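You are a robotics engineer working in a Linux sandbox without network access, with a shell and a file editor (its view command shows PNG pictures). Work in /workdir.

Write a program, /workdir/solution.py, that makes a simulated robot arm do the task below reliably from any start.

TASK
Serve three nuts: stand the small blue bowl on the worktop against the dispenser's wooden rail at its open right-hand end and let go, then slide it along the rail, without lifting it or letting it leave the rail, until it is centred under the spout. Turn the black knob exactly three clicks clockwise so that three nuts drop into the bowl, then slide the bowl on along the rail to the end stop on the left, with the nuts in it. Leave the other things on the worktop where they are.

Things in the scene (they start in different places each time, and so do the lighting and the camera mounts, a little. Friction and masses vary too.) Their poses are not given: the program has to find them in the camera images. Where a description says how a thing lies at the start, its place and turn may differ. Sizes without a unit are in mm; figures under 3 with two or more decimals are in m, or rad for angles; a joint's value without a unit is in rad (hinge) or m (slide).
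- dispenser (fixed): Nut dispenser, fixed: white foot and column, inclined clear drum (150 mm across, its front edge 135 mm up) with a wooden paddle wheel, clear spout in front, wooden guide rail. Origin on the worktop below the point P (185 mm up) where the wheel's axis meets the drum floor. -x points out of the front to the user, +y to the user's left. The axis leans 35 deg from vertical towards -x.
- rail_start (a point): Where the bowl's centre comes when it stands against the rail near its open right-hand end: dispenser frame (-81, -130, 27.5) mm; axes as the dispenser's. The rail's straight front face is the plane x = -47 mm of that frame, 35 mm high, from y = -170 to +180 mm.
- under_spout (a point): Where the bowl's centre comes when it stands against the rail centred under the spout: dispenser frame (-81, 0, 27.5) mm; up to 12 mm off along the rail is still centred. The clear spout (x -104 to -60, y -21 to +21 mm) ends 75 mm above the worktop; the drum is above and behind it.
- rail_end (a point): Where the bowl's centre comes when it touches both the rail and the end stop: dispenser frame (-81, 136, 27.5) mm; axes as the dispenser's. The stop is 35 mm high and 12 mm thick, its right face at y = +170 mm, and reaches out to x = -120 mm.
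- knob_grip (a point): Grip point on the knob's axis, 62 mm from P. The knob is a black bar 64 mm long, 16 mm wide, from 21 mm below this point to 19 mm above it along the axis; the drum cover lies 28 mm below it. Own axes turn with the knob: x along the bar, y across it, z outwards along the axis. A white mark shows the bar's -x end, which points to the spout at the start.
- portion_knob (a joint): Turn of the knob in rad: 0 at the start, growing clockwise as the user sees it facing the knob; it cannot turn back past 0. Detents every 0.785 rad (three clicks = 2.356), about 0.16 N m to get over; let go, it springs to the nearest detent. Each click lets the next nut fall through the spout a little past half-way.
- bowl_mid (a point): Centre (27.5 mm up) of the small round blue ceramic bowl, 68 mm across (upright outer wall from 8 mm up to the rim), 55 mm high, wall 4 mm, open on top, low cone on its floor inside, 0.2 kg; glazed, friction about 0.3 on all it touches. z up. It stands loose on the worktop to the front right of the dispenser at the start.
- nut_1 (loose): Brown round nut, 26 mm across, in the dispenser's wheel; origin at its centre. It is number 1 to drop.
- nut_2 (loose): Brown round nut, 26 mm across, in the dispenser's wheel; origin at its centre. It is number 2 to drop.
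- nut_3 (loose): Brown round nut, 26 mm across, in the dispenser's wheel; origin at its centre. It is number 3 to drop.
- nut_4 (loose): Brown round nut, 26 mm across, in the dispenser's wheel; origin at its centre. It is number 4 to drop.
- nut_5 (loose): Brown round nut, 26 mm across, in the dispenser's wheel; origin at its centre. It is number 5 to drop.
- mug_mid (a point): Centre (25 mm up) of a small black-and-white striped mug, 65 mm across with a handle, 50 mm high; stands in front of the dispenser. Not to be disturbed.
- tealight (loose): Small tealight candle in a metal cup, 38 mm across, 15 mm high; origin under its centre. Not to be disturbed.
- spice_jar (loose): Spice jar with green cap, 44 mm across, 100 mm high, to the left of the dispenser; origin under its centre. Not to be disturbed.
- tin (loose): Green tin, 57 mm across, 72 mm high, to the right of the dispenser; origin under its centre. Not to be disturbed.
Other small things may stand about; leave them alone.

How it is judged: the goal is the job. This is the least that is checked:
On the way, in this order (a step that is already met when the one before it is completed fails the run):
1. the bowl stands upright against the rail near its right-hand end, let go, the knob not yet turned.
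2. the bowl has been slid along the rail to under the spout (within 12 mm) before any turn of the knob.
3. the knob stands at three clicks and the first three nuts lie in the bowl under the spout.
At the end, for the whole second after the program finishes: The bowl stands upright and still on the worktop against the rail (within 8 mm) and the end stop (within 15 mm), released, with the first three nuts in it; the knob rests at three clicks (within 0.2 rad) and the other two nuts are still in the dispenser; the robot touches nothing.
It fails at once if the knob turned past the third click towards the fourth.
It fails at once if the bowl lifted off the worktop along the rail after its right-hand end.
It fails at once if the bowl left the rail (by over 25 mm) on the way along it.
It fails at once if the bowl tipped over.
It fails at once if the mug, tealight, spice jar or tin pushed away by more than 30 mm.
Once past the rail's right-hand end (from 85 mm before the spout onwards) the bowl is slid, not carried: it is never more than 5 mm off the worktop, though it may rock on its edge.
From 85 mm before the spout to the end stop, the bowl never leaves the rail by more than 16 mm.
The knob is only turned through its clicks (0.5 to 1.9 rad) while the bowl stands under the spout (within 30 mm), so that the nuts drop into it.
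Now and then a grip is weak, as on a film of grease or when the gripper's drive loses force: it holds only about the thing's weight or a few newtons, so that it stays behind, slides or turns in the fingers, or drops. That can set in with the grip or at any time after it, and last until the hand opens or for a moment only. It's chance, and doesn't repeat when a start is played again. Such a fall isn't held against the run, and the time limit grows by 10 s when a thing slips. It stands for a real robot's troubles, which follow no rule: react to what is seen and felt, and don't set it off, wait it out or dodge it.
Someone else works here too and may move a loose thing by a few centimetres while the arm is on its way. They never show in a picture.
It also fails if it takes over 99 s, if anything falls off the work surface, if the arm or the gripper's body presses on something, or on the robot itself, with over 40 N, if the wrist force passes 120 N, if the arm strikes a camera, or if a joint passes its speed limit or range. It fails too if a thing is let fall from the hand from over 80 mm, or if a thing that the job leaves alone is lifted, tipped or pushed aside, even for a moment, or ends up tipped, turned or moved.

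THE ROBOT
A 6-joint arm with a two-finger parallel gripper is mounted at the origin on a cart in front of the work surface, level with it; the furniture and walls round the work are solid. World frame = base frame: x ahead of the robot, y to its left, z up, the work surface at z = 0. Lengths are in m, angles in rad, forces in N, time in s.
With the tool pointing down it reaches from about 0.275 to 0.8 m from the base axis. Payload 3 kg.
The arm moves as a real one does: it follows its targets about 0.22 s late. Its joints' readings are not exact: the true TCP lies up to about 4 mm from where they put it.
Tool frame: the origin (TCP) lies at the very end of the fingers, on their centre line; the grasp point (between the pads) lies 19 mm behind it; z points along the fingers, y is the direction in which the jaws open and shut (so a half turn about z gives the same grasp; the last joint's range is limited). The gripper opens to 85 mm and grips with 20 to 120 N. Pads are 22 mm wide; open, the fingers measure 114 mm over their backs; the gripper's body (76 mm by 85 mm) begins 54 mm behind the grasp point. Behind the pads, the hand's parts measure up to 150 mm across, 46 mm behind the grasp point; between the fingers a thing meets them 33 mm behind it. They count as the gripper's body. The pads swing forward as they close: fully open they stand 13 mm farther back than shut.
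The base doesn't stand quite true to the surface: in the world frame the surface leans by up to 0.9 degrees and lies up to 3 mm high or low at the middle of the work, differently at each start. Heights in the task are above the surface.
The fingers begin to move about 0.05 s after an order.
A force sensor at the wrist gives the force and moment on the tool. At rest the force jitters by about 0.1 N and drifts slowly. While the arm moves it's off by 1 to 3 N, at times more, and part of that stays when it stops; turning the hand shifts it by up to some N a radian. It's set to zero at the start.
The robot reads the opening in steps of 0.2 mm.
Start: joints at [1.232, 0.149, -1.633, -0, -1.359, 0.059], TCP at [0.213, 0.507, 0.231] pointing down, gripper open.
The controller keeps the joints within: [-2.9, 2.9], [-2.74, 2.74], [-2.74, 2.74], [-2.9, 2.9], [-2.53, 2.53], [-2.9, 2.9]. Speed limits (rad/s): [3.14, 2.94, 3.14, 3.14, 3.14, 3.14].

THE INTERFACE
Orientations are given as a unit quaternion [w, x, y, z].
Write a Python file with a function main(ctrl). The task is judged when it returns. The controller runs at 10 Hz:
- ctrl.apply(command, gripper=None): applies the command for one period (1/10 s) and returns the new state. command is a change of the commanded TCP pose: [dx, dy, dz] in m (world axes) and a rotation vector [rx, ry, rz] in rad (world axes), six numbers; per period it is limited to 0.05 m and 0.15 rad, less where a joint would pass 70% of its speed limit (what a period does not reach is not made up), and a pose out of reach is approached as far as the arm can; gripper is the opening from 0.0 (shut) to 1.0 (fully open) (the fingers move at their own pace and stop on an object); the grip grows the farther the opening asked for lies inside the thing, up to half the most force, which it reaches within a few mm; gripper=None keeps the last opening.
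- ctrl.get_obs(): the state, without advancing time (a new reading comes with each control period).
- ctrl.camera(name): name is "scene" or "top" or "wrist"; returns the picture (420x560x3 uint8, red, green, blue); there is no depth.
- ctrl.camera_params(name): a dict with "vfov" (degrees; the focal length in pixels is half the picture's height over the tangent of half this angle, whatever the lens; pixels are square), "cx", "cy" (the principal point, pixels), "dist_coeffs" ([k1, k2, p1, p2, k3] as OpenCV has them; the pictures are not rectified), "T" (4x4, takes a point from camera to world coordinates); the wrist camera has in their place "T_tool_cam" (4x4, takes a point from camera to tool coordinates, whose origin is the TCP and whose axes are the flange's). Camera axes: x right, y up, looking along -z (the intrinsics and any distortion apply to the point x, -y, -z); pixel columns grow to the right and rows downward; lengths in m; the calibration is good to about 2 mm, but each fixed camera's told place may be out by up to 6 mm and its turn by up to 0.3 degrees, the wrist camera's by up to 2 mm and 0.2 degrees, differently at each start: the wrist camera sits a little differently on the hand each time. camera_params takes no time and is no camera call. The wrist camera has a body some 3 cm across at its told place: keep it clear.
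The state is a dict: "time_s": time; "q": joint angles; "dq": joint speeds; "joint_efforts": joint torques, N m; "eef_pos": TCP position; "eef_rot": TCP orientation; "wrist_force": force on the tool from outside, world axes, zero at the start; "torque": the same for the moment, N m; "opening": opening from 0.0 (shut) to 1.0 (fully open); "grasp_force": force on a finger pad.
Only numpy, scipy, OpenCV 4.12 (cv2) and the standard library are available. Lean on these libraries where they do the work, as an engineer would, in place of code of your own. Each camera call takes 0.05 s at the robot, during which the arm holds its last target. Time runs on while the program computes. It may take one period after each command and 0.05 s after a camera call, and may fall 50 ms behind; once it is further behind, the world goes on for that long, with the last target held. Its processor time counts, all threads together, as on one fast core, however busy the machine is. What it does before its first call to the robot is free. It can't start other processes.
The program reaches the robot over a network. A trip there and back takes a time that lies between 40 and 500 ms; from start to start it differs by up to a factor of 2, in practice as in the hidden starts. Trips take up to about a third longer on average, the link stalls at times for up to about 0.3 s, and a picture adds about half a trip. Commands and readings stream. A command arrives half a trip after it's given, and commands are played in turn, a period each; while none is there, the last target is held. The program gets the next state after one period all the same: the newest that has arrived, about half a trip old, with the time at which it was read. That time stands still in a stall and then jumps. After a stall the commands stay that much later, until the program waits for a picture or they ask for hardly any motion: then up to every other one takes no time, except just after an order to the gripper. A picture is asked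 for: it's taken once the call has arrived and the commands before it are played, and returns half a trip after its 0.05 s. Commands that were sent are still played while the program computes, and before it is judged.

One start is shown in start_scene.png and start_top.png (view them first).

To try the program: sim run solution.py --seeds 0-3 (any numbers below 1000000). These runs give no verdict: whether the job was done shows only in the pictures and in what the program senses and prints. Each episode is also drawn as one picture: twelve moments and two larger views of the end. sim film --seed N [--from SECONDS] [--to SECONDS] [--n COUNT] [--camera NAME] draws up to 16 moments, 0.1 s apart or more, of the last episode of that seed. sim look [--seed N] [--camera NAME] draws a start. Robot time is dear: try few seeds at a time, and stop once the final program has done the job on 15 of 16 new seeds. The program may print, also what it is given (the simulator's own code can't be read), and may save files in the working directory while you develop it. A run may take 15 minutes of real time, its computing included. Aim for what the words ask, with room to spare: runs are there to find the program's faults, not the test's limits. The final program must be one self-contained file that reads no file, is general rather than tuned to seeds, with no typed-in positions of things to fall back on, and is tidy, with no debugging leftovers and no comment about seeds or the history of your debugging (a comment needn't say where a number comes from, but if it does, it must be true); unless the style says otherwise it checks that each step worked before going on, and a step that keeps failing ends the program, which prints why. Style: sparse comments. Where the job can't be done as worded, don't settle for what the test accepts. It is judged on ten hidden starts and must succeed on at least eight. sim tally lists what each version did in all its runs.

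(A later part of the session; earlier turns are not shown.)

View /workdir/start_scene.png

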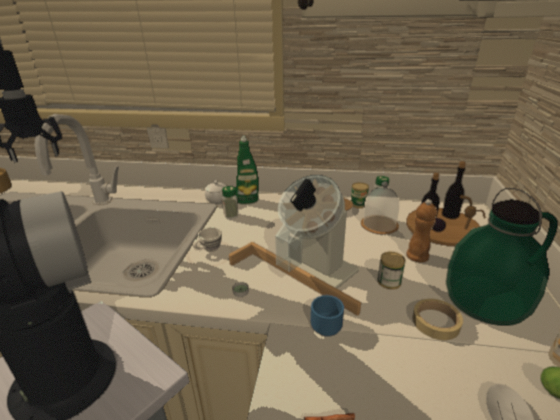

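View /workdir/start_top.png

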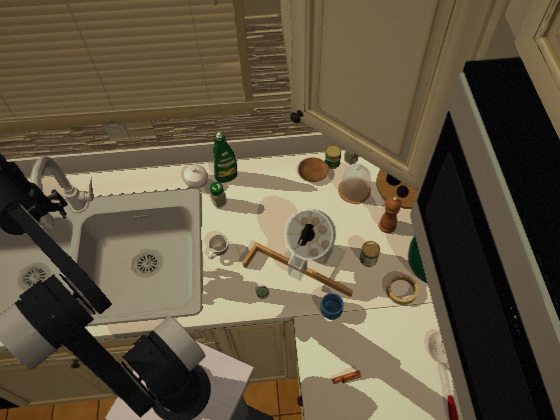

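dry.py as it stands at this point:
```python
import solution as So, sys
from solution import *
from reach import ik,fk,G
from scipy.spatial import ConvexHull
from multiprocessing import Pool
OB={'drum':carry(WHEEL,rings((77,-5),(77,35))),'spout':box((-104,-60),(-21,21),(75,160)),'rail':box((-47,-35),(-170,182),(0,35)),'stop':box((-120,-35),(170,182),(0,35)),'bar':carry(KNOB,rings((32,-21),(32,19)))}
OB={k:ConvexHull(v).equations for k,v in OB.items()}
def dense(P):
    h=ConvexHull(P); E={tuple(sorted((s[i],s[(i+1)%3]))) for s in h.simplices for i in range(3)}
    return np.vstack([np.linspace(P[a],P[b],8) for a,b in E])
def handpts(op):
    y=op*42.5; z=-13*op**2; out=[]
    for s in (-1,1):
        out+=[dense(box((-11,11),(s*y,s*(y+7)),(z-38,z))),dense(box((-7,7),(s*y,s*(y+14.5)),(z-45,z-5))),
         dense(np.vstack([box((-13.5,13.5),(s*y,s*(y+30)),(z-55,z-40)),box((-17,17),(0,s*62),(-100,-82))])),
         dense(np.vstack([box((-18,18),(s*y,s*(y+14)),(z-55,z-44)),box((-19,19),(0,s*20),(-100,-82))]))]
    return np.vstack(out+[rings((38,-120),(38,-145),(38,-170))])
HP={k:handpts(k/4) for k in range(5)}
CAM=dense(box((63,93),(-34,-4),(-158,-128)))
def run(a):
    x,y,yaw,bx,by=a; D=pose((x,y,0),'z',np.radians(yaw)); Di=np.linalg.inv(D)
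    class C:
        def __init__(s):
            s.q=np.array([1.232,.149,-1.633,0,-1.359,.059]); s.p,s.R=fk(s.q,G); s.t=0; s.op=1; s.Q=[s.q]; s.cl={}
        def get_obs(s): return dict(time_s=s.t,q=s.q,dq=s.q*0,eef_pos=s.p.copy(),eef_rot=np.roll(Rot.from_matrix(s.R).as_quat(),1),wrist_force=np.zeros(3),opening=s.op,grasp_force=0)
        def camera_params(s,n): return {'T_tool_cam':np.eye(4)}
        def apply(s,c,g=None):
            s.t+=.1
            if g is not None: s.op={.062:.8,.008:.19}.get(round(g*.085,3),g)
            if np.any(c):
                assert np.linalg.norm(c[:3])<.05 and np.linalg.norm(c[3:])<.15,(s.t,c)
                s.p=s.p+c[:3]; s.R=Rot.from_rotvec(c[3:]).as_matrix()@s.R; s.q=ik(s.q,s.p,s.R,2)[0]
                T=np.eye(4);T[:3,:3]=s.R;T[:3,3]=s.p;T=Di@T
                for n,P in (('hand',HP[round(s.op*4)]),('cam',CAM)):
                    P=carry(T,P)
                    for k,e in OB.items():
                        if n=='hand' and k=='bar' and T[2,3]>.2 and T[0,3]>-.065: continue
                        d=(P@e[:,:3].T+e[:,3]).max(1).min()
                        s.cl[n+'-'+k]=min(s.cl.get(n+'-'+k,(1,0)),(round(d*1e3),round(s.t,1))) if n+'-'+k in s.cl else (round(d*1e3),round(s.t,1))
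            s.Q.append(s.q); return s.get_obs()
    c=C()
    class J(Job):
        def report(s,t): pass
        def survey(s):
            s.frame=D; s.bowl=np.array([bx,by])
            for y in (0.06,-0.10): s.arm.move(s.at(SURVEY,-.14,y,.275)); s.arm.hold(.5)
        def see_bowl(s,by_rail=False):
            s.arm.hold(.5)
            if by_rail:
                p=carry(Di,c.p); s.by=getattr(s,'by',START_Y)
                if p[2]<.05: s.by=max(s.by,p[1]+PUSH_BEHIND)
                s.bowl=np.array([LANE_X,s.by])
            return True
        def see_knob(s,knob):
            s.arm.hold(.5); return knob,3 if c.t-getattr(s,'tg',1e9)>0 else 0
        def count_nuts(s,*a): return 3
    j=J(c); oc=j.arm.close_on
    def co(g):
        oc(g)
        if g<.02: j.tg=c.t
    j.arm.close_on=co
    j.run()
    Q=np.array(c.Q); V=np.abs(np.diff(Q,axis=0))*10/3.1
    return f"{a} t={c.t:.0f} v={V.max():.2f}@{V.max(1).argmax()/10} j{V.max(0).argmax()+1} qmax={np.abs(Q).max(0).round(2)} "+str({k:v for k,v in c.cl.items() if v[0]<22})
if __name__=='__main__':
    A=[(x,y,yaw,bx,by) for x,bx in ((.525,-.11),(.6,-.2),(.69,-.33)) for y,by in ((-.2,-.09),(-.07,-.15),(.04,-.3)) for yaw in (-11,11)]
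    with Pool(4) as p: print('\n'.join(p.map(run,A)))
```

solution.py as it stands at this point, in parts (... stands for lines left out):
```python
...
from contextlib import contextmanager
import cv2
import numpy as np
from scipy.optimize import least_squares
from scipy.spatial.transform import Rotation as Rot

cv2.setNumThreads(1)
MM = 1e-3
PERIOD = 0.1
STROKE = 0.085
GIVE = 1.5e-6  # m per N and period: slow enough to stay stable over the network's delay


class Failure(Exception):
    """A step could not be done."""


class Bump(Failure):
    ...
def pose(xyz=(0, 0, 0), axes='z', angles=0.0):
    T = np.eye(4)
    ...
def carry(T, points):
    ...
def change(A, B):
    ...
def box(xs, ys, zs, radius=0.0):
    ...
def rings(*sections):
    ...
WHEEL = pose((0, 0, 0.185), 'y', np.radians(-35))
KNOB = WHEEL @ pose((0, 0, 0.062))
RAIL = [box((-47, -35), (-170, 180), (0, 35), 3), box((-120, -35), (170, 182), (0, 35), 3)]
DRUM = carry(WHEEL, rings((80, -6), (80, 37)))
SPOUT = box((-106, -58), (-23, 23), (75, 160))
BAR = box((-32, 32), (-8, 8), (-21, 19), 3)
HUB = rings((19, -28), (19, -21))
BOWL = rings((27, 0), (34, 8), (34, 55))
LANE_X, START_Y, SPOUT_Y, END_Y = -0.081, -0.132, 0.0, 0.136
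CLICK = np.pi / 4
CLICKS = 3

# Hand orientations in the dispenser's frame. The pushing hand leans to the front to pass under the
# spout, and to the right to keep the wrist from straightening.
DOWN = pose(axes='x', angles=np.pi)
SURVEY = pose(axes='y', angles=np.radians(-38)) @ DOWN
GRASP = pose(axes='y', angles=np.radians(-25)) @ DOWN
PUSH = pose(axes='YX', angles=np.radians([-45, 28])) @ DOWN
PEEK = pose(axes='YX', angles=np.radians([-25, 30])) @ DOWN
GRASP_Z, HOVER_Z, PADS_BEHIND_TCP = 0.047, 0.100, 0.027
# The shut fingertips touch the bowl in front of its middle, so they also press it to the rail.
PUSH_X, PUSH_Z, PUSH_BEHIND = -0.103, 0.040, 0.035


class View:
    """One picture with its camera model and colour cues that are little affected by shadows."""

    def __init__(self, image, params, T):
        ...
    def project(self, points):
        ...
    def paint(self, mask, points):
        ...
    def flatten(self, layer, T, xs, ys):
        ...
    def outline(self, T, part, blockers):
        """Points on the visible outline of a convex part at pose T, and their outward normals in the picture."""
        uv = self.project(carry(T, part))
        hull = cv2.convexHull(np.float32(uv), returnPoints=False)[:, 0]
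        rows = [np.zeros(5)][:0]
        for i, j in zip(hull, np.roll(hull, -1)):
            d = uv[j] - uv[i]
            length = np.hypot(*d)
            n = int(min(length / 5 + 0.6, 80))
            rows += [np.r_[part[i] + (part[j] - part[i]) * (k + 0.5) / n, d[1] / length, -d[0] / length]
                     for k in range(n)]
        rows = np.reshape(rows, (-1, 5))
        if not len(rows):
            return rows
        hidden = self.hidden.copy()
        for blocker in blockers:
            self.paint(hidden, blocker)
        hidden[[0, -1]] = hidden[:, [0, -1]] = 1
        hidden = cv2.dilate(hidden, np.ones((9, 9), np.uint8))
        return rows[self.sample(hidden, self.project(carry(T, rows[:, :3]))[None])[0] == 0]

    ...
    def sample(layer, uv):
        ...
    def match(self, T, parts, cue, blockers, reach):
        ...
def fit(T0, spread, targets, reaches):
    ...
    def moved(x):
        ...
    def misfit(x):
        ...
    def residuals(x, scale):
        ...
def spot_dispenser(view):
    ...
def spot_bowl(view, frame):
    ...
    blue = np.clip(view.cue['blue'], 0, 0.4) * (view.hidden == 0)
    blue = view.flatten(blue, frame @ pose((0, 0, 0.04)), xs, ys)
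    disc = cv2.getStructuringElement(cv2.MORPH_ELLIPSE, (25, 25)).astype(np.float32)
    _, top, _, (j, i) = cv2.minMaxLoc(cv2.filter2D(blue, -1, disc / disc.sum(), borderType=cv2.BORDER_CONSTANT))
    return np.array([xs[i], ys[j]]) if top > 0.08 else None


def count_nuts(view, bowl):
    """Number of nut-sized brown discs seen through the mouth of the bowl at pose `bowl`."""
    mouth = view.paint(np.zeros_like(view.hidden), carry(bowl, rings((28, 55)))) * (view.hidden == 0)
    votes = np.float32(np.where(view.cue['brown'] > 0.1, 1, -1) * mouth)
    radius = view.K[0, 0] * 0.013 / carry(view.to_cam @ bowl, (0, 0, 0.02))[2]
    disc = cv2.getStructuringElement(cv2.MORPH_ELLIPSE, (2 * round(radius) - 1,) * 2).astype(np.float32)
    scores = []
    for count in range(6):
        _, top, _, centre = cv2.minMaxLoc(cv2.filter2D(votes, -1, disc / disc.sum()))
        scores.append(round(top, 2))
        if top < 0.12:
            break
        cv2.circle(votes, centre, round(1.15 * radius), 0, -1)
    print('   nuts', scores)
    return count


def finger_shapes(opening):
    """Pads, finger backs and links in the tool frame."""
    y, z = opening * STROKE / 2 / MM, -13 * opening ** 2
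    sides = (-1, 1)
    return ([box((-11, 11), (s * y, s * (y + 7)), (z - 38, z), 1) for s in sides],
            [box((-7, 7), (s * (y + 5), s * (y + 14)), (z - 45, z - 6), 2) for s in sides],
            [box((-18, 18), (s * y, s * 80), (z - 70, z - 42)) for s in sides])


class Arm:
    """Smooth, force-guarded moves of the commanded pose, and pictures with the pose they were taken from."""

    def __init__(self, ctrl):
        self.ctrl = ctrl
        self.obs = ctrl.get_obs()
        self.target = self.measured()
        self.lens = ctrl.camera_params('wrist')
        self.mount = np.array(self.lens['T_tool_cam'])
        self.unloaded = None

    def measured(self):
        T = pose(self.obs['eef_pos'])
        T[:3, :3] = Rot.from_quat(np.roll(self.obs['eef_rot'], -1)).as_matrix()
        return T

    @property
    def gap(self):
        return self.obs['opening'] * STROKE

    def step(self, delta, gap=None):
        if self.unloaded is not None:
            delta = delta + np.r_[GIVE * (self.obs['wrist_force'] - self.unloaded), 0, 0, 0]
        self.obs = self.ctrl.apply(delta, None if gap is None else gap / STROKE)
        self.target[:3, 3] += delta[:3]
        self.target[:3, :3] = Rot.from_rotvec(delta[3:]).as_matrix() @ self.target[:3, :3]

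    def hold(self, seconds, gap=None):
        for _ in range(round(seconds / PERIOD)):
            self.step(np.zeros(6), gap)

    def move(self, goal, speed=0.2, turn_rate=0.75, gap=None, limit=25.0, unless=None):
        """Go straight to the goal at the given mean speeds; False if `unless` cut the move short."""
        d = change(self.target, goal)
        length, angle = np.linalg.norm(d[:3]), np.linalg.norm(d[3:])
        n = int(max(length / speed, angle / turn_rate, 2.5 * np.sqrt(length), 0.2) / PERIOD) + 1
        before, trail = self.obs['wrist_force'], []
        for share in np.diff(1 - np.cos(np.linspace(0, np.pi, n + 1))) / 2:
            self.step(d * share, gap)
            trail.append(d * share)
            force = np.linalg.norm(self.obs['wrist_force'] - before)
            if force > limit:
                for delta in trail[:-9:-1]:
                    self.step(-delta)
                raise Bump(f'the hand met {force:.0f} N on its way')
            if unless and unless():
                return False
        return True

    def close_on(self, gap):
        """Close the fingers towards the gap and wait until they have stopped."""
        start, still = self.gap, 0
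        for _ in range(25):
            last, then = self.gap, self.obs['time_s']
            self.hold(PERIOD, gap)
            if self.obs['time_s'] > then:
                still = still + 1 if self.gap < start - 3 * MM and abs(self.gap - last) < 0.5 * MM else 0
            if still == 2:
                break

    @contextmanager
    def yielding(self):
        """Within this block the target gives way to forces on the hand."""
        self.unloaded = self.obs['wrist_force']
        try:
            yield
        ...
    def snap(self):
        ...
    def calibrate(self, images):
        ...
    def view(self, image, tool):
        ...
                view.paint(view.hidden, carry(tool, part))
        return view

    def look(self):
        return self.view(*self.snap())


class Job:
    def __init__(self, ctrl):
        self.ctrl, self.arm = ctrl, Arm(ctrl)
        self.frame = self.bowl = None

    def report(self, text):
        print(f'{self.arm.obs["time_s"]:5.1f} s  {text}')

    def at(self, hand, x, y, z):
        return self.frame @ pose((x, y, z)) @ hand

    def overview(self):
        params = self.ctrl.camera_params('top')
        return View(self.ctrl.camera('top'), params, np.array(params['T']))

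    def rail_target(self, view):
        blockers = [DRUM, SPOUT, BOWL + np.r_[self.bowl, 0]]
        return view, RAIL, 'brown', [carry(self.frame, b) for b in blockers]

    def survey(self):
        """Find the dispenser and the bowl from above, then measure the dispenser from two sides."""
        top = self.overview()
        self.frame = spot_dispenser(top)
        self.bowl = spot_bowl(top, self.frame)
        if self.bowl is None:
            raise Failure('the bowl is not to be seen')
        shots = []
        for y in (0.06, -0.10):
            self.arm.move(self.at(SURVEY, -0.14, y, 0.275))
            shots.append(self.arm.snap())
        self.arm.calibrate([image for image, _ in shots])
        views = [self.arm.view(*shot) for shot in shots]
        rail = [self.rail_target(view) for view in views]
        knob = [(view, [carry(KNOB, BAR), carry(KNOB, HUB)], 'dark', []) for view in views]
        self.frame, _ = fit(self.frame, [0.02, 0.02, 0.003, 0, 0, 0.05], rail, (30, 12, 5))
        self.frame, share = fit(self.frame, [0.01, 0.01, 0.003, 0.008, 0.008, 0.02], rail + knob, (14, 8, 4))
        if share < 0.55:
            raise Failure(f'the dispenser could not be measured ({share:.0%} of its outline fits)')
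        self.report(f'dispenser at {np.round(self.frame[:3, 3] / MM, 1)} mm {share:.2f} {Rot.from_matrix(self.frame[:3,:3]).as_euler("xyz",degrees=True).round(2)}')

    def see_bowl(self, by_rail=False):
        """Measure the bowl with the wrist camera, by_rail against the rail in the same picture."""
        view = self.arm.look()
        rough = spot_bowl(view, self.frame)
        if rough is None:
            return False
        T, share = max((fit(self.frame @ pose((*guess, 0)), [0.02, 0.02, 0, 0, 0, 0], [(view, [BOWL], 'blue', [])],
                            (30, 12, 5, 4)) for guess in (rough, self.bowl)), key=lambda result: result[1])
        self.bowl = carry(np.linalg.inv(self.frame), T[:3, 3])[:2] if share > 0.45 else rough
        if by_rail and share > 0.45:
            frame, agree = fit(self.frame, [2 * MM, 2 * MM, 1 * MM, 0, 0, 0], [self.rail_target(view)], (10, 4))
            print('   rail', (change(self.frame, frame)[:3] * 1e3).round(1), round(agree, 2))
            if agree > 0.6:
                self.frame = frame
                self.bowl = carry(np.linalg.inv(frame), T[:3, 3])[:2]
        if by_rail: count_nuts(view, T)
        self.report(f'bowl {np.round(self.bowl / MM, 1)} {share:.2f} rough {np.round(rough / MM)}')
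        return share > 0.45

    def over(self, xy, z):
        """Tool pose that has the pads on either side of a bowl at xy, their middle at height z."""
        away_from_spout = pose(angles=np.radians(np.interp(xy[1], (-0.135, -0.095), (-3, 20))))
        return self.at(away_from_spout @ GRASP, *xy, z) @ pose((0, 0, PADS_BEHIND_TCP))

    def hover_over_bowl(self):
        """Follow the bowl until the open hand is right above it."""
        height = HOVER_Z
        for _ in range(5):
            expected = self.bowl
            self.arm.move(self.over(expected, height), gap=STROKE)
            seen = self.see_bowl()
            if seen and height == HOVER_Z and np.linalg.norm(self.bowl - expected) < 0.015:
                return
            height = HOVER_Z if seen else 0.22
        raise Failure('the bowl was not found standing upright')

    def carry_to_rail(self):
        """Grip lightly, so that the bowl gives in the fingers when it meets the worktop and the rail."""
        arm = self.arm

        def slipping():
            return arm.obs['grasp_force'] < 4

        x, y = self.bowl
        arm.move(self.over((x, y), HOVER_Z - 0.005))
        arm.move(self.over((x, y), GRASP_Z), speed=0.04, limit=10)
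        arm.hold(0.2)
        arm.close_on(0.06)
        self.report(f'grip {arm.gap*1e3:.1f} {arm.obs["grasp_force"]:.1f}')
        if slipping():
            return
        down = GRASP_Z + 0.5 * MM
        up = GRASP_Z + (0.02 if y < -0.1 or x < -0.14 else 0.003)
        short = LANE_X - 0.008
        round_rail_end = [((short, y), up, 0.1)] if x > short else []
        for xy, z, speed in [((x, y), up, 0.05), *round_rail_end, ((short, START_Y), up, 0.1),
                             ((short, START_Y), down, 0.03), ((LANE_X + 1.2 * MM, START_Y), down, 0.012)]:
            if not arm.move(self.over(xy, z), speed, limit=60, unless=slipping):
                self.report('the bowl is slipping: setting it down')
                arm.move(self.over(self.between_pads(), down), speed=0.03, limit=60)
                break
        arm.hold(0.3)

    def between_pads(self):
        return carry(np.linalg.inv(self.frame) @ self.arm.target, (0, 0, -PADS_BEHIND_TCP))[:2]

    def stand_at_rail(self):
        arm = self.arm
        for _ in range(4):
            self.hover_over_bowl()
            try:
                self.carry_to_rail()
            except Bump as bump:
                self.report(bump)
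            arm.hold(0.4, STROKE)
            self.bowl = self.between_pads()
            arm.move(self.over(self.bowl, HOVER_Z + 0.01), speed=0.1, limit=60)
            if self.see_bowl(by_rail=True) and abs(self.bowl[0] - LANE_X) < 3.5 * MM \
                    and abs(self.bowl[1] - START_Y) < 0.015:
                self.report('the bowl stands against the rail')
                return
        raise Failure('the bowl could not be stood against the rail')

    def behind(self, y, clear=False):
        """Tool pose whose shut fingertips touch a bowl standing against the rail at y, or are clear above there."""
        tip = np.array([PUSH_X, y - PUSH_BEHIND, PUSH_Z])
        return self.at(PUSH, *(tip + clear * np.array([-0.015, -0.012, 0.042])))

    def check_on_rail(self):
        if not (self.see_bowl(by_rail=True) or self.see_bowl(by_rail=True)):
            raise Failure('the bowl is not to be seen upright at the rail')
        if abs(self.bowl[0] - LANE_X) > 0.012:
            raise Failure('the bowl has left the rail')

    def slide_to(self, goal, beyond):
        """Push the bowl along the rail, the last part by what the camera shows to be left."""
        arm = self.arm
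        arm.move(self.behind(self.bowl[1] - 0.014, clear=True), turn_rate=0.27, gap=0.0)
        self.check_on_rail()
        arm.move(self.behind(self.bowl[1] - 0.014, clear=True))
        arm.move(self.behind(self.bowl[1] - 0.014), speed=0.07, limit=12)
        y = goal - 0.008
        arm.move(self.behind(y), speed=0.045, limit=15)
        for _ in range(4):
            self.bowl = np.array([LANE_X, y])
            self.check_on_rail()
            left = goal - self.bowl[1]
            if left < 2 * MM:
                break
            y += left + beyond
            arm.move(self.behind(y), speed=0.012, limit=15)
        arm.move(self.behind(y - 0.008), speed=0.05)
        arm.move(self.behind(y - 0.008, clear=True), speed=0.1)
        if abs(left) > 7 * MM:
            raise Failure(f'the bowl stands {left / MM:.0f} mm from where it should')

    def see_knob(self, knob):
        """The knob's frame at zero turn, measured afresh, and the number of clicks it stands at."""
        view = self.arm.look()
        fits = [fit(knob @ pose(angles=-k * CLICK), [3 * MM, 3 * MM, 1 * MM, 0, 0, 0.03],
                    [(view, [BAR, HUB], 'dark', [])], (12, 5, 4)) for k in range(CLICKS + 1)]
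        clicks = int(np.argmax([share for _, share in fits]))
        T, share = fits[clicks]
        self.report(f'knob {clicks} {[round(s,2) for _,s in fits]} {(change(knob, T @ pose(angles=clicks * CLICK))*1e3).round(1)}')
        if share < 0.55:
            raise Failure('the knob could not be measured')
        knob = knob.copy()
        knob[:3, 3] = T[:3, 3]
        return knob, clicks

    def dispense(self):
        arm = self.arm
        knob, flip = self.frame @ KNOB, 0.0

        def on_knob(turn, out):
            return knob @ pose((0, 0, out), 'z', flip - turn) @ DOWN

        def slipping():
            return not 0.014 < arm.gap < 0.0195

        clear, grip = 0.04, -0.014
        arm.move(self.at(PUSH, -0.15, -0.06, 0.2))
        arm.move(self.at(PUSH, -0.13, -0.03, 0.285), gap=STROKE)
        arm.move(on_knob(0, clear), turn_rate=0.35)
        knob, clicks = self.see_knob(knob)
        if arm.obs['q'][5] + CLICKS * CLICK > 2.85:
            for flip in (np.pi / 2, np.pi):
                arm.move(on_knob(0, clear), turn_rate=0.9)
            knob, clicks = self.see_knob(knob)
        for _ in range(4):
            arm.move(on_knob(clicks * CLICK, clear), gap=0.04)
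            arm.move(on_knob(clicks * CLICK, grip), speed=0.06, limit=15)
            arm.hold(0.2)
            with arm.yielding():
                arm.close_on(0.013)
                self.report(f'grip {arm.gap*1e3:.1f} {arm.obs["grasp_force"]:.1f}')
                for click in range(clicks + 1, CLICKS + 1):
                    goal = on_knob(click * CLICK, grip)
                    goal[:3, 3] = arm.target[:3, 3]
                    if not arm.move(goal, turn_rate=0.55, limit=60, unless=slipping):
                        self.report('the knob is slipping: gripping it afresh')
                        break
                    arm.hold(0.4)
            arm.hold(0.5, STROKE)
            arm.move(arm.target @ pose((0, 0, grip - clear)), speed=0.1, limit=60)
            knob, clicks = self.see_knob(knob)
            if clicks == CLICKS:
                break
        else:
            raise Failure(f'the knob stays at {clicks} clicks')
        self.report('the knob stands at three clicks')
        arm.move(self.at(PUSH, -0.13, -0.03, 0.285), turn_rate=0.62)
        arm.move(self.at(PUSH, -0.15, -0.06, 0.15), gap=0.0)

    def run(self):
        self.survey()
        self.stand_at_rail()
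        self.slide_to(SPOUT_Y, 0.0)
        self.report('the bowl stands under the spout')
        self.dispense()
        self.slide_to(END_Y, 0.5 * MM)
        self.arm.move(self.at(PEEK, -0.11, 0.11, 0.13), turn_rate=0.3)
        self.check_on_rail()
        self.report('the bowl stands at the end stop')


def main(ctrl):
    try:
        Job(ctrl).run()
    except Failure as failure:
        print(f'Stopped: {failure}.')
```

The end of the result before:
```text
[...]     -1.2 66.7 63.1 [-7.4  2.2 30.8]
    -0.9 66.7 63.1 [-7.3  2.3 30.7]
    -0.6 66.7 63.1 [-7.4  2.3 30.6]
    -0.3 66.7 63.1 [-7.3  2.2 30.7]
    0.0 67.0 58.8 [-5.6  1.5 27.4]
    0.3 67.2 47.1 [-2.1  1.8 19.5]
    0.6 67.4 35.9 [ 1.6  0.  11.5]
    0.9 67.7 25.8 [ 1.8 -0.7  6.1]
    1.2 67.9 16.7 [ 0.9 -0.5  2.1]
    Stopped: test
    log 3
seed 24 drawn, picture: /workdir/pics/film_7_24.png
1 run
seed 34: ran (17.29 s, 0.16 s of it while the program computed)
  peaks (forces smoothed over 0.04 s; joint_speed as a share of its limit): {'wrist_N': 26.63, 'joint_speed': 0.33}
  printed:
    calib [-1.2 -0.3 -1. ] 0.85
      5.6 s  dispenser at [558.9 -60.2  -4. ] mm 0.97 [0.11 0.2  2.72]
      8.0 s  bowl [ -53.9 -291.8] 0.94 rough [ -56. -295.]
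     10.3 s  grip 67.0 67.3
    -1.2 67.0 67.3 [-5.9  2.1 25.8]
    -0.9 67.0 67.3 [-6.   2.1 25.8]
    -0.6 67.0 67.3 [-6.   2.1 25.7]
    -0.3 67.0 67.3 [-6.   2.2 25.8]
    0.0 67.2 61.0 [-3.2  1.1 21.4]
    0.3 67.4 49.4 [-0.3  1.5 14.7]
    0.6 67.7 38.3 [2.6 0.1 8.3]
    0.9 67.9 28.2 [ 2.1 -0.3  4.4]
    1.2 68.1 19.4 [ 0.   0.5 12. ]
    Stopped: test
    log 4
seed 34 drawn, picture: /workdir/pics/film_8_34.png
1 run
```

```bash
cd /workdir; cat > lv.py <<'E'
from solution import *
import pickle
def load(k):
    L,S=pickle.load(open(f'd/r{k}.pkl','rb')); W=[s for s in S if s[0]=='wrist']
    D,mount=W[2][4],W[2][5]; out=[]
    for s in W:
        class C:
            def get_obs(_): return s[3]
            def camera_params(_,n): return s[2]
        a=Arm(C()); a.mount=mount; out.append(a.view(s[1],a.measured()))
    return D,out,View(S[0][1],S[0][2],S[0][2]['T']),W
if __name__=='__main__':
  I=[]
  for k in (3,4,2):
    D,V,top,_=load(k); row=[]
    for v in V[:2]+[top]:
        im=v.flatten(v.image,D@pose((0,0,.05 if k!=3 else .015)),np.arange(-.0,-.24,-.0006),np.arange(.2,-.18,-.0006))[...,::-1].copy()
        cv2.line(im,(0,192),(900,192),(0,0,255)); row.append(im)
    I.append(np.hstack(row))
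  cv2.imwrite('z.png',np.vstack(I))
E
python3 lv.py
```

View /workdir/z.png

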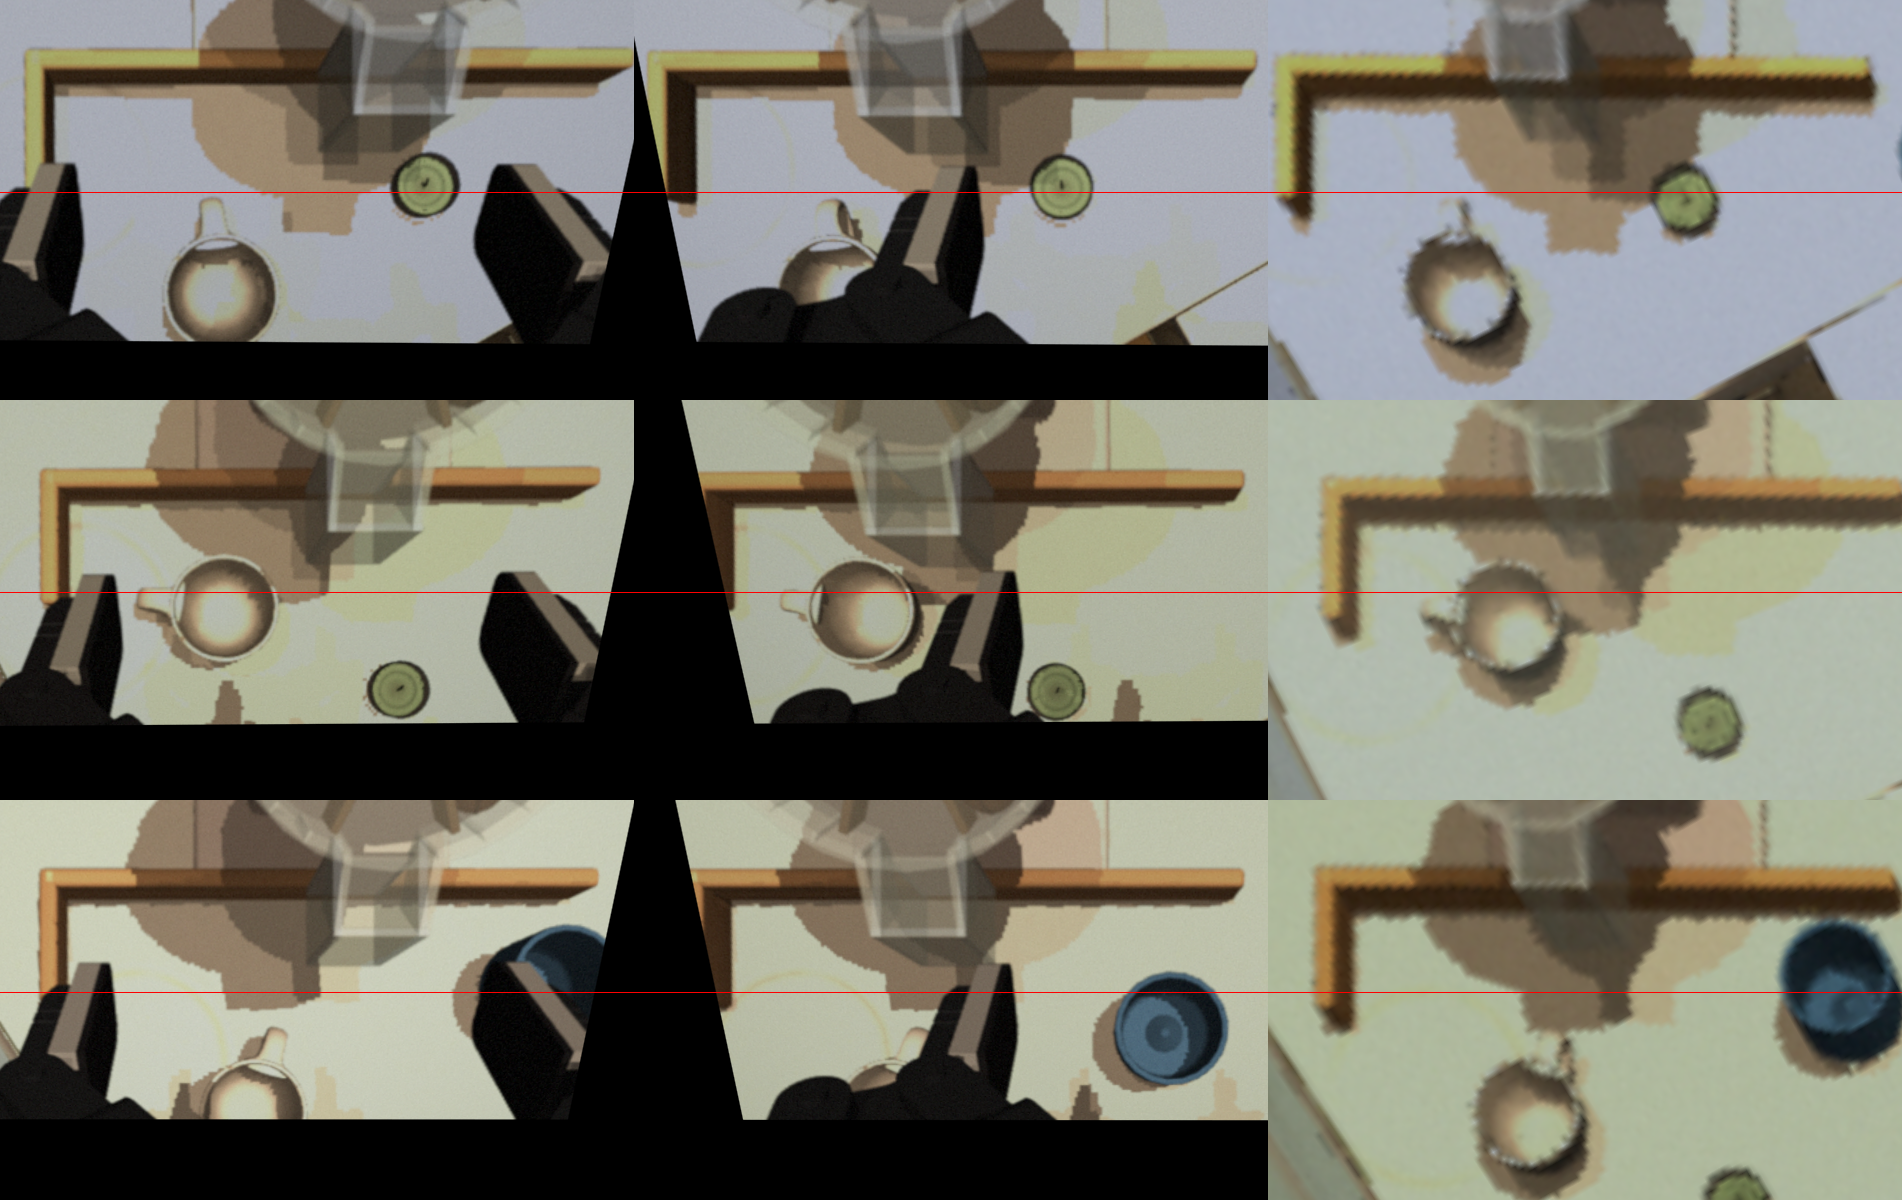

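```bash
cd /workdir; python3 - <<'E'
s=open('solution.py').read()
s=s.replace('''def count_nuts''','''def thing_in_lane(views, frame):
    """A round thing whose top edge reaches into the bowl's lane: (name, how far), or None."""
    cell, pad = MM, 36
    xs, ys = np.arange(-0.19, -0.03, cell), np.arange(-0.21, 0.2, cell)
    found = []
    for name, (radius, height) in BYSTANDERS.items():
        hits = seen = 0
        for view in views:
            plane = frame @ pose((0, 0, height))
            dark = view.flatten(view.cue['dark'], plane, xs, ys)
            gx, gy = (cv2.Sobel(dark, -1, *order) / 8 for order in ((0, 1), (1, 0)))
            bowl = cv2.morphologyEx(np.uint8(view.cue['blue'] > 0.25), cv2.MORPH_OPEN, np.ones((5, 5), np.uint8))
            free = 1 - cv2.dilate(view.hidden | bowl, np.ones((9, 9), np.uint8))
            free = cv2.erode(view.flatten(free, plane, xs, ys), None)
            for a in np.linspace(0, 2 * np.pi, 32, endpoint=False):
                c, s = np.cos(a), np.sin(a)
                edge = np.abs(gx * c + gy * s) > 0.03 + 2 * np.abs(gy * c - gx * s)
                i, j = (pad + round((radius / cell - 1) * k) for k in (c, s))
                ring = np.s_[i:i + len(xs) - 2 * pad, j:j + len(ys) - 2 * pad]
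                hits = hits + (cv2.dilate(np.uint8(edge), None) * free)[ring]
                seen = seen + free[ring]
        _, top, _, (j, i) = cv2.minMaxLoc(hits / np.maximum(seen, 40))
        depth = xs[i + pad] + radius - (LANE_X - BOWL_RADIUS)
        print('   lane', name, round(top, 2), round(xs[i + pad] * 1e3), round(ys[j + pad] * 1e3), round(depth * 1e3))
        if top > 0.8 and depth > 2 * MM:
            found.append((top, name, depth))
    return max(found)[1:] if found else None


def count_nuts''')
s=s.replace('''CLICK = np.pi''','''BOWL_RADIUS = 0.034
BYSTANDERS = {'mug': (0.0325, 0.05), 'tealight': (0.019, 0.015), 'spice jar': (0.022, 0.1)}  # radius, height
CLICK = np.pi''')
open('solution.py','w').write(s)
E
cat > t4.py <<'E'
from lv import *
import sys,time
for k in sys.argv[1:]:
    D,V,top,_=load(k); t=time.process_time(); print(k,thing_in_lane(V[:2],D),round(time.process_time()-t,2))
E
python3 t4.py 0 1 2 3 4
```

```text
   lane mug 0.42 -154 -22 -6
   lane tealight 1.0 -141 -33 -7
   lane spice jar 0.55 -86 134 51
0 None 0.08
   lane mug 0.38 -132 -78 16
   lane tealight 0.42 -145 -87 -11
   lane spice jar 0.53 -90 132 47
1 None 0.07
   lane mug 0.4 -145 -105 3
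   lane tealight 0.53 -150 35 -16
   lane spice jar 0.6 -92 131 45
2 None 0.07
   lane mug 0.38 -90 -15 58
   lane tealight 1.0 -114 -58 20
   lane spice jar 0.47 -88 134 49
3 ('tealight', np.float64(0.020000000000000073)) 0.08
   lane mug 0.96 -125 65 23
   lane tealight 0.86 -125 66 9
   lane spice jar 0.67 -139 67 -2
4 ('mug', np.float64(0.02250000000000006)) 0.07
```

```bash
cd /workdir; python3 - <<'E'
import re
s=open('solution.py').read()
s=re.sub(r"\n *print\('(   lane|   nuts|calib)'.*","",s)
s=s.replace("    scores = []\n","").replace("        scores.append(round(top, 2))\n","")
s=s.replace("top > 0.8 and depth > 2 * MM","top > 0.85 and depth > 4 * MM")
s=s.replace("        rows = [np.zeros(5)][:0]\n","        rows = []\n")
s=s.replace("GIVE = 1.5e-6","GRIP_STIFFNESS = 36e3  # N on a pad per m of ordered opening\nGIVE = 1.5e-6")
i=s.index("    def close_on");j=s.index("    @contextmanager")
s=s[:i]+'''    def grip(self, width, force):
        """Close on a thing of the given width, then ease off to the given force; False if the grip is no good."""
        shut = width - 7 * MM
        for _ in range(22):
            before = self.obs['grasp_force']
            self.hold(PERIOD, shut)
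            if min(before, self.obs['grasp_force']) > 45 or self.gap < shut + MM:
                break
        if self.obs['grasp_force'] < force or abs(self.gap - width) > 5 * MM:
            return False
        self.hold(0.2, self.gap + (self.obs['grasp_force'] - force) / GRIP_STIFFNESS)
        return True

'''+s[j:]
i=s.index("class Job:")
s=s[:i]+'''class Job:
    """The steps of the job; `frame` is the dispenser's pose and `bowl` the bowl's (x, y) in it."""

    def __init__(self, ctrl):
        self.ctrl, self.arm = ctrl, Arm(ctrl)
        self.frame = self.bowl = self.last_view = None

    def report(self, text):
        print(f'{self.arm.obs["time_s"]:5.1f} s  {text}')

    def report_bowl(self, where):
        self.report(f'bowl {where}: {(LANE_X - self.bowl[0]) / MM:.1f} mm off the rail, '
                    f'{self.bowl[1] / MM:.1f} mm along it')

    def at(self, hand, x, y, z):
        return self.frame @ pose((x, y, z)) @ hand

    def in_frame(self, T, point=(0, 0, 0)):
        return carry(np.linalg.inv(self.frame) @ T, point)[:2]

    def rail_target(self, view):
        blockers = [DRUM, SPOUT, BOWL + np.r_[self.bowl, 0]]
        return view, RAIL, 'brown', [carry(self.frame, b) for b in blockers]

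    def survey(self):
        """Find the dispenser and the bowl from above, then measure the dispenser from two sides."""
        params = self.ctrl.camera_params('top')
        top = View(self.ctrl.camera('top'), params, np.array(params['T']))
        self.frame = spot_dispenser(top)
        self.bowl = spot_bowl(top, self.frame)
        if self.bowl is None:
            raise Failure('the bowl is not to be seen')
        shots = []
        for y in (0.06, -0.10):
            self.arm.move(self.at(SURVEY, -0.14, y, 0.275))
            shots.append(self.arm.snap())
        self.arm.calibrate([image for image, _ in shots])
        views = [self.arm.view(*shot) for shot in shots]
        rail = [self.rail_target(view) for view in views]
        knob = [(view, [carry(KNOB, BAR), carry(KNOB, HUB)], 'dark', []) for view in views]
        self.frame, _ = fit(self.frame, [0.02, 0.02, 0.003, 0, 0, 0.05], rail, (30, 12, 5))
        self.frame, share = fit(self.frame, [0.01, 0.01, 0.003, 0.008, 0.008, 0.02], rail + knob, (14, 8, 4))
        if share < 0.55:
            raise Failure(f'the dispenser could not be measured ({share:.0%} of its outline fits)')
        self.report(f'dispenser found ({share:.0%} of its outline fits)')
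        if blocked := thing_in_lane(views, self.frame):
            raise Failure(f'the {blocked[0]} stands {blocked[1] / MM:.0f} mm into the bowl\\'s way along the rail '
                          'and is not to be moved')

    def see_bowl(self, at_rail=False):
        """Measure the bowl with the wrist camera; at the rail, measure the rail in the same picture."""
        view = self.last_view = self.arm.look()
        rough = spot_bowl(view, self.frame)
        if rough is None:
            return False
        T, share = max((fit(self.frame @ pose((*guess, 0)), [0.02, 0.02, 0, 0, 0, 0], [(view, [BOWL], 'blue', [])],
                            (30, 12, 5, 4)) for guess in (rough, self.bowl)), key=lambda result: result[1])
        if share < 0.45:
            self.bowl = rough
            return False
        self.bowl = self.in_frame(T)
        if at_rail:
            frame, share = fit(self.frame, [2 * MM, 2 * MM, MM, 0, 0, 0], [self.rail_target(view)], (10, 4))
            if share > 0.6:
                self.frame = frame
                self.bowl = self.in_frame(T)
        return True

    def check_on_rail(self):
        if not any(self.see_bowl(at_rail=True) for _ in range(2)):
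            raise Failure('the bowl is not to be seen upright at the rail')
        if abs(self.bowl[0] - LANE_X) > 0.012:
            raise Failure('the bowl has left the rail')

    def nuts_in_view(self):
        return count_nuts(self.last_view, self.frame @ pose((*self.bowl, 0)))

    def over(self, xy, z):
        """Tool pose that has the pads on either side of a bowl at xy, their middle at height z."""
        away_from_spout = pose(angles=np.radians(np.interp(xy[1], (-0.135, -0.095), (-3, 20))))
        return self.at(away_from_spout @ GRASP, *xy, z) @ pose((0, 0, PADS_BEHIND_TCP))

    def between_pads(self):
        return self.in_frame(self.arm.target, (0, 0, -PADS_BEHIND_TCP))

    def hover_over_bowl(self):
        """Follow the bowl until the open hand is right above it."""
        height = HOVER_Z
        for _ in range(5):
            expected = self.bowl
            self.arm.move(self.over(expected, height), turn_rate=0.4, gap=STROKE)
            seen = self.see_bowl()
            if seen and height == HOVER_Z and np.linalg.norm(self.bowl - expected) < 0.015:
                return
            height = HOVER_Z if seen else 0.22
        raise Failure('the bowl was not found standing upright')

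    def carry_to_rail(self):
        """Hold the bowl lightly, so that it gives in the fingers when it meets the worktop and the rail."""
        arm = self.arm

        def slipping():
            return arm.obs['grasp_force'] < 4

        x, y = self.bowl
        arm.move(self.over((x, y), HOVER_Z - 0.005))
        arm.move(self.over((x, y), GRASP_Z), speed=0.04, limit=12)
        arm.hold(0.2)
        if not arm.grip(2 * BOWL_RADIUS, 22):
            self.report('no good grip on the bowl')
            return
        in_lane = y > -0.095 and x > -0.14
        up, down = GRASP_Z + (0.003 if in_lane else 0.02), GRASP_Z + 0.5 * MM
        short = LANE_X - 0.008
        round_rail_end = [((short, y), up, 0.1)] if x > short else []
        for xy, z, speed in [((x, y), up, 0.05), *round_rail_end, ((short, START_Y), up, 0.1),
                             ((short, START_Y), down, 0.03), ((LANE_X + MM, START_Y), down, 0.012)]:
            if not arm.move(self.over(xy, z), speed, limit=60, unless=slipping):
                self.report('the bowl is slipping: setting it down')
                arm.move(self.over(self.between_pads(), down), speed=0.03, limit=60)
                break
        arm.hold(0.3)

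    def stand_at_rail(self):
        arm = self.arm
        for _ in range(4):
            self.hover_over_bowl()
            try:
                self.carry_to_rail()
            except Bump as bump:
                self.report(bump)
            arm.hold(0.4, STROKE)
            self.bowl = self.between_pads()
            arm.move(self.over(self.bowl, HOVER_Z + 0.01), speed=0.1, limit=60)
            if self.see_bowl(at_rail=True) and np.all(np.abs(self.bowl - (LANE_X, START_Y)) < (0.003, 0.015)):
                self.report_bowl('let go at the rail')
                return
            self.report('the bowl is not at the rail yet')
        raise Failure('the bowl could not be stood against the rail')

    def behind(self, y, clear=False):
        """Tool pose whose shut fingertips touch a bowl standing against the rail at y, or are clear above there."""
        tip = np.array([PUSH_X, y - PUSH_BEHIND, PUSH_Z])
        return self.at(PUSH, *(tip + clear * np.array([-0.015, -0.012, 0.042])))

    def line_up(self):
        self.arm.move(self.behind(self.bowl[1] - 0.014, clear=True), turn_rate=0.27, gap=0.0)
        self.check_on_rail()

    def slide_to(self, goal, beyond=0.0):
        """Push the bowl along the rail, the last part by what the camera shows to be left."""
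        arm = self.arm
        arm.move(self.behind(self.bowl[1] - 0.014, clear=True))
        arm.move(self.behind(self.bowl[1] - 0.014), speed=0.06, limit=20)
        aim, left = goal - 0.008, goal - self.bowl[1]
        for _ in range(4):
            try:
                arm.move(self.behind(aim), speed=0.045 if left > 0.025 else 0.012, limit=20)
            except Bump as bump:
                self.report(bump)
            reached = self.in_frame(arm.target)[1] + PUSH_BEHIND
            self.bowl = np.array([LANE_X, reached])
            self.check_on_rail()
            left = goal - self.bowl[1]
            if left < 2.5 * MM:
                break
            aim = reached + left + beyond
        arm.move(self.behind(reached - 0.008), speed=0.05)
        arm.move(self.behind(reached - 0.008, clear=True), speed=0.1)
        if abs(left) > 7 * MM:
            raise Failure(f'the bowl stands {abs(left) / MM:.0f} mm from where it should')

    def see_knob(self, knob):
        """The knob's frame at zero turn, measured afresh, and the number of clicks it stands at."""
        for _ in range(2):
            view = self.arm.look()
            fits = [fit(knob @ pose(angles=-k * CLICK), [3 * MM, 3 * MM, MM, 0, 0, 0.03],
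                        [(view, [BAR, HUB], 'dark', [])], (14, 6, 4)) for k in range(CLICKS + 1)]
            clicks = int(np.argmax([share for _, share in fits]))
            T, share = fits[clicks]
            if share > 0.55:
                return knob @ pose(carry(np.linalg.inv(knob), T[:3, 3])), clicks
        raise Failure('the knob is not to be seen at a click')

    def turn_knob(self):
        arm = self.arm
        knob, flip = self.frame @ KNOB, 0.0

        def on_knob(clicks, out):
            return knob @ pose((0, 0, out), 'z', flip - clicks * CLICK) @ DOWN

        def slipping():
            return arm.gap > BAR_WIDTH + 3.5 * MM

        def click_from(clicks):
            if not arm.grip(BAR_WIDTH, 30):
                self.report('no good grip on the knob')
                return
            for click in range(clicks + 1, CLICKS + 1):
                goal = on_knob(click, KNOB_HOLD)
                goal[:3, 3] = arm.target[:3, 3]
                if not arm.move(goal, turn_rate=0.55, limit=60, unless=slipping):
                    self.report('the knob is slipping in the fingers')
                    return
                arm.hold(0.4)

        arm.move(self.at(PUSH, -0.15, -0.06, 0.2))
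        arm.move(self.at(PUSH, -0.13, -0.03, 0.285), gap=STROKE)
        arm.move(on_knob(0, KNOB_CLEAR), turn_rate=0.35)
        knob, clicks = self.see_knob(knob)
        if arm.obs['q'][5] + CLICKS * CLICK > LAST_JOINT_LIMIT:
            for flip in (np.pi / 2, np.pi):
                arm.move(on_knob(0, KNOB_CLEAR), turn_rate=0.9)
            knob, clicks = self.see_knob(knob)
        for _ in range(4):
            try:
                arm.move(on_knob(clicks, KNOB_CLEAR), gap=0.04)
                arm.move(on_knob(clicks, KNOB_HOLD), speed=0.06, limit=20)
                arm.hold(0.2)
                with arm.yielding():
                    click_from(clicks)
            except Bump as bump:
                self.report(bump)
            arm.hold(0.5, STROKE)
            arm.move(arm.target @ pose((0, 0, KNOB_HOLD - KNOB_CLEAR)), speed=0.1, limit=60)
            knob, clicks = self.see_knob(knob)
            self.report(f'knob at {clicks} clicks')
            if clicks == CLICKS:
                break
        else:
            raise Failure('the knob could not be turned three clicks')
        arm.move(self.at(PUSH, -0.13, -0.03, 0.285), turn_rate=0.62)
        arm.move(self.at(PUSH, -0.15, -0.06, 0.15), gap=0.0)

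    def check_nuts(self):
        """Count the nuts under the spout, from the front as well if the bowl's wall may hide one."""
        nuts = self.nuts_in_view()
        if nuts < CLICKS:
            self.arm.move(self.at(PUSH, -0.14, -0.04, 0.14))
            self.arm.move(self.at(PUSH, -0.14, 0.04, 0.15), speed=0.08)
            self.check_on_rail()
            nuts = max(nuts, self.nuts_in_view())
            self.arm.move(self.at(PUSH, -0.14, -0.05, 0.13), speed=0.08)
            self.line_up()
        if nuts < CLICKS:
            raise Failure(f'only {nuts} of the nuts are in the bowl')

    def run(self):
        self.survey()
        self.stand_at_rail()
        self.line_up()
        self.slide_to(SPOUT_Y)
        self.report_bowl('under the spout')
        self.turn_knob()
        self.line_up()
        self.check_nuts()
        self.slide_to(END_Y, beyond=0.5 * MM)
        self.arm.move(self.at(PEEK, -0.11, 0.11, 0.13), turn_rate=0.3)
        self.check_on_rail()
        self.report_bowl(f'at the end stop with {self.nuts_in_view()} nuts in view')


def main(ctrl):
    try:
        Job(ctrl).run()
    except Failure as failure:
        print(f'Stopped: {failure}.')
'''
s=s.replace("BOWL_RADIUS = 0.034\n","BOWL_RADIUS, BAR_WIDTH = 0.034, 0.016\n")
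s=s.replace("STROKE = 0.085\n","STROKE = 0.085\nLAST_JOINT_LIMIT = 2.85\n")
s=s.replace("# The shut fingertips","KNOB_CLEAR, KNOB_HOLD = 0.04, -0.014  # TCP along the knob's axis\n# The shut fingertips")
open('solution.py','w').write(s)
d=open('dry.py').read()
d=d.replace("def see_bowl(s,by_rail=False)","def see_bowl(s,at_rail=False)").replace("if by_rail","if at_rail").replace("def count_nuts(s,*a): return 3","def nuts_in_view(s):\n            s.n=getattr(s,'n',1)+1; return s.n").replace("grasp_force=0","grasp_force=60").replace("{.062:.8,.008:.19}","{.061:.8,.009:.19}")
d=d.replace("oc=j.arm.close_on","oc=j.arm.grip").replace("def co(g):\n        oc(g)\n        if g<.02: j.tg=c.t\n    j.arm.close_on=co","def co(g,f):\n        if g<.02: j.tg=c.t\n        return oc(g,f)\n    j.arm.grip=co")
open('dry.py','w').write(d)
E
OMP_NUM_THREADS=1 python3 dry.py
```

```text
(0.525, -0.2, -11, -0.11, -0.09) t=55 v=0.51@37.0 j6 qmax=[1.25 0.96 2.47 1.34 1.37 2.08] {'hand-drum': (14, 28.1), 'hand-spout': (7, 54.1), 'hand-rail': (14, 11.0), 'cam-drum': (7, 8.5), 'cam-spout': (21, 48.7)}
(0.525, -0.2, 11, -0.11, -0.09) t=55 v=0.48@2.1 j1 qmax=[1.23 0.98 2.44 1.   1.63 1.92] {'hand-drum': (14, 28.4), 'hand-spout': (7, 54.4), 'hand-rail': (14, 11.3), 'cam-drum': (7, 8.8), 'cam-spout': (21, 49.0)}
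(0.525, -0.07, -11, -0.11, -0.15) t=55 v=0.61@37.2 j6 qmax=[1.23 0.98 2.66 1.58 1.36 2.66] {'hand-drum': (14, 28.0), 'hand-spout': (7, 54.0), 'hand-rail': (14, 10.9), 'cam-spout': (21, 48.6)}
(0.525, -0.07, 11, -0.11, -0.15) t=55 v=0.45@37.0 j6 qmax=[1.23 1.01 2.47 1.17 1.52 1.9 ] {'hand-drum': (14, 28.2), 'hand-spout': (7, 54.2), 'hand-rail': (14, 11.1), 'cam-spout': (21, 48.8)}
(0.525, 0.04, -11, -0.11, -0.3) t=57 v=0.68@55.3 j6 qmax=[1.23 1.06 2.8  2.01 1.36 2.39] {'hand-drum': (14, 33.1), 'hand-spout': (7, 56.6), 'hand-rail': (14, 11.9), 'cam-spout': (21, 51.2)}
(0.525, 0.04, 11, -0.11, -0.3) t=56 v=0.54@38.1 j6 qmax=[1.23 1.01 2.57 1.37 1.4  2.22] {'hand-drum': (14, 29.2), 'hand-spout': (7, 55.2), 'hand-rail': (14, 12.1), 'cam-spout': (21, 49.8)}
(0.6, -0.2, -11, -0.2, -0.09) t=56 v=0.53@38.5 j6 qmax=[1.23 0.73 2.36 1.41 1.36 2.17] {'hand-drum': (14, 29.6), 'hand-spout': (7, 55.6), 'hand-rail': (14, 12.4), 'cam-spout': (21, 50.2)}
(0.6, -0.2, 11, -0.2, -0.09) t=57 v=0.39@38.5 j6 qmax=[1.23 0.83 2.35 1.06 1.55 1.84] {'hand-drum': (14, 29.8), 'hand-spout': (7, 55.8), 'hand-rail': (14, 12.6), 'cam-spout': (21, 50.4)}
(0.6, -0.07, -11, -0.2, -0.15) t=56 v=0.63@38.0 j6 qmax=[1.23 0.68 2.5  1.67 1.36 2.67] {'hand-drum': (14, 28.9), 'hand-spout': (7, 54.9), 'hand-rail': (14, 11.7), 'cam-spout': (21, 49.5)}
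(0.6, -0.07, 11, -0.2, -0.15) t=56 v=0.45@37.9 j6 qmax=[1.23 0.75 2.36 1.23 1.42 1.81] {'hand-drum': (14, 29.1), 'hand-spout': (7, 55.1), 'hand-rail': (14, 11.9), 'cam-spout': (21, 49.7)}
(0.6, 0.04, -11, -0.2, -0.3) t=58 v=0.64@56.6 j6 qmax=[1.23 0.74 2.57 2.04 1.36 2.44] {'hand-drum': (14, 33.8), 'hand-spout': (7, 57.3), 'hand-rail': (14, 12.5), 'cam-spout': (21, 51.9)}
(0.6, 0.04, 11, -0.2, -0.3) t=57 v=0.53@38.7 j6 qmax=[1.23 0.7  2.38 1.41 1.36 2.19] {'hand-drum': (14, 29.8), 'hand-spout': (7, 55.8), 'hand-rail': (14, 12.6), 'cam-spout': (21, 50.4)}
(0.69, -0.2, -11, -0.33, -0.09) t=58 v=0.55@40.0 j6 qmax=[1.23 0.6  2.36 1.43 1.36 2.25] {'hand-drum': (14, 31.1), 'hand-spout': (7, 57.1), 'hand-rail': (14, 13.9), 'cam-spout': (21, 51.7)}
(0.69, -0.2, 11, -0.33, -0.09) t=58 v=0.40@40.0 j6 qmax=[1.23 0.95 2.24 1.1  1.48 1.81] {'hand-drum': (14, 31.3), 'hand-spout': (7, 57.3), 'hand-rail': (14, 14.1), 'cam-spout': (21, 51.9)}
(0.69, -0.07, -11, -0.33, -0.15) t=57 v=0.65@39.7 j6 qmax=[1.23 0.54 2.63 1.66 1.36 2.68] {'hand-drum': (14, 30.6), 'hand-spout': (7, 56.6), 'hand-rail': (14, 13.4), 'cam-spout': (21, 51.2)}
(0.69, -0.07, 11, -0.33, -0.15) t=58 v=0.46@39.6 j6 qmax=[1.23 0.74 2.22 1.24 1.36 1.82] {'hand-drum': (14, 30.8), 'hand-spout': (7, 56.8), 'hand-rail': (14, 13.6), 'cam-spout': (21, 51.4)}
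(0.69, 0.04, -11, -0.33, -0.3) t=59 v=0.61@58.0 j6 qmax=[1.23 0.61 2.62 1.95 1.36 2.49] {'hand-drum': (14, 35.2), 'hand-spout': (7, 58.7), 'hand-rail': (14, 13.9), 'cam-spout': (21, 53.3)}
(0.69, 0.04, 11, -0.33, -0.3) t=58 v=0.52@40.0 j6 qmax=[1.23 0.59 2.19 1.4  1.36 2.16] {'hand-drum': (14, 31.1), 'hand-spout': (7, 57.1), 'hand-rail': (14, 13.9), 'cam-spout': (21, 51.7)}
```

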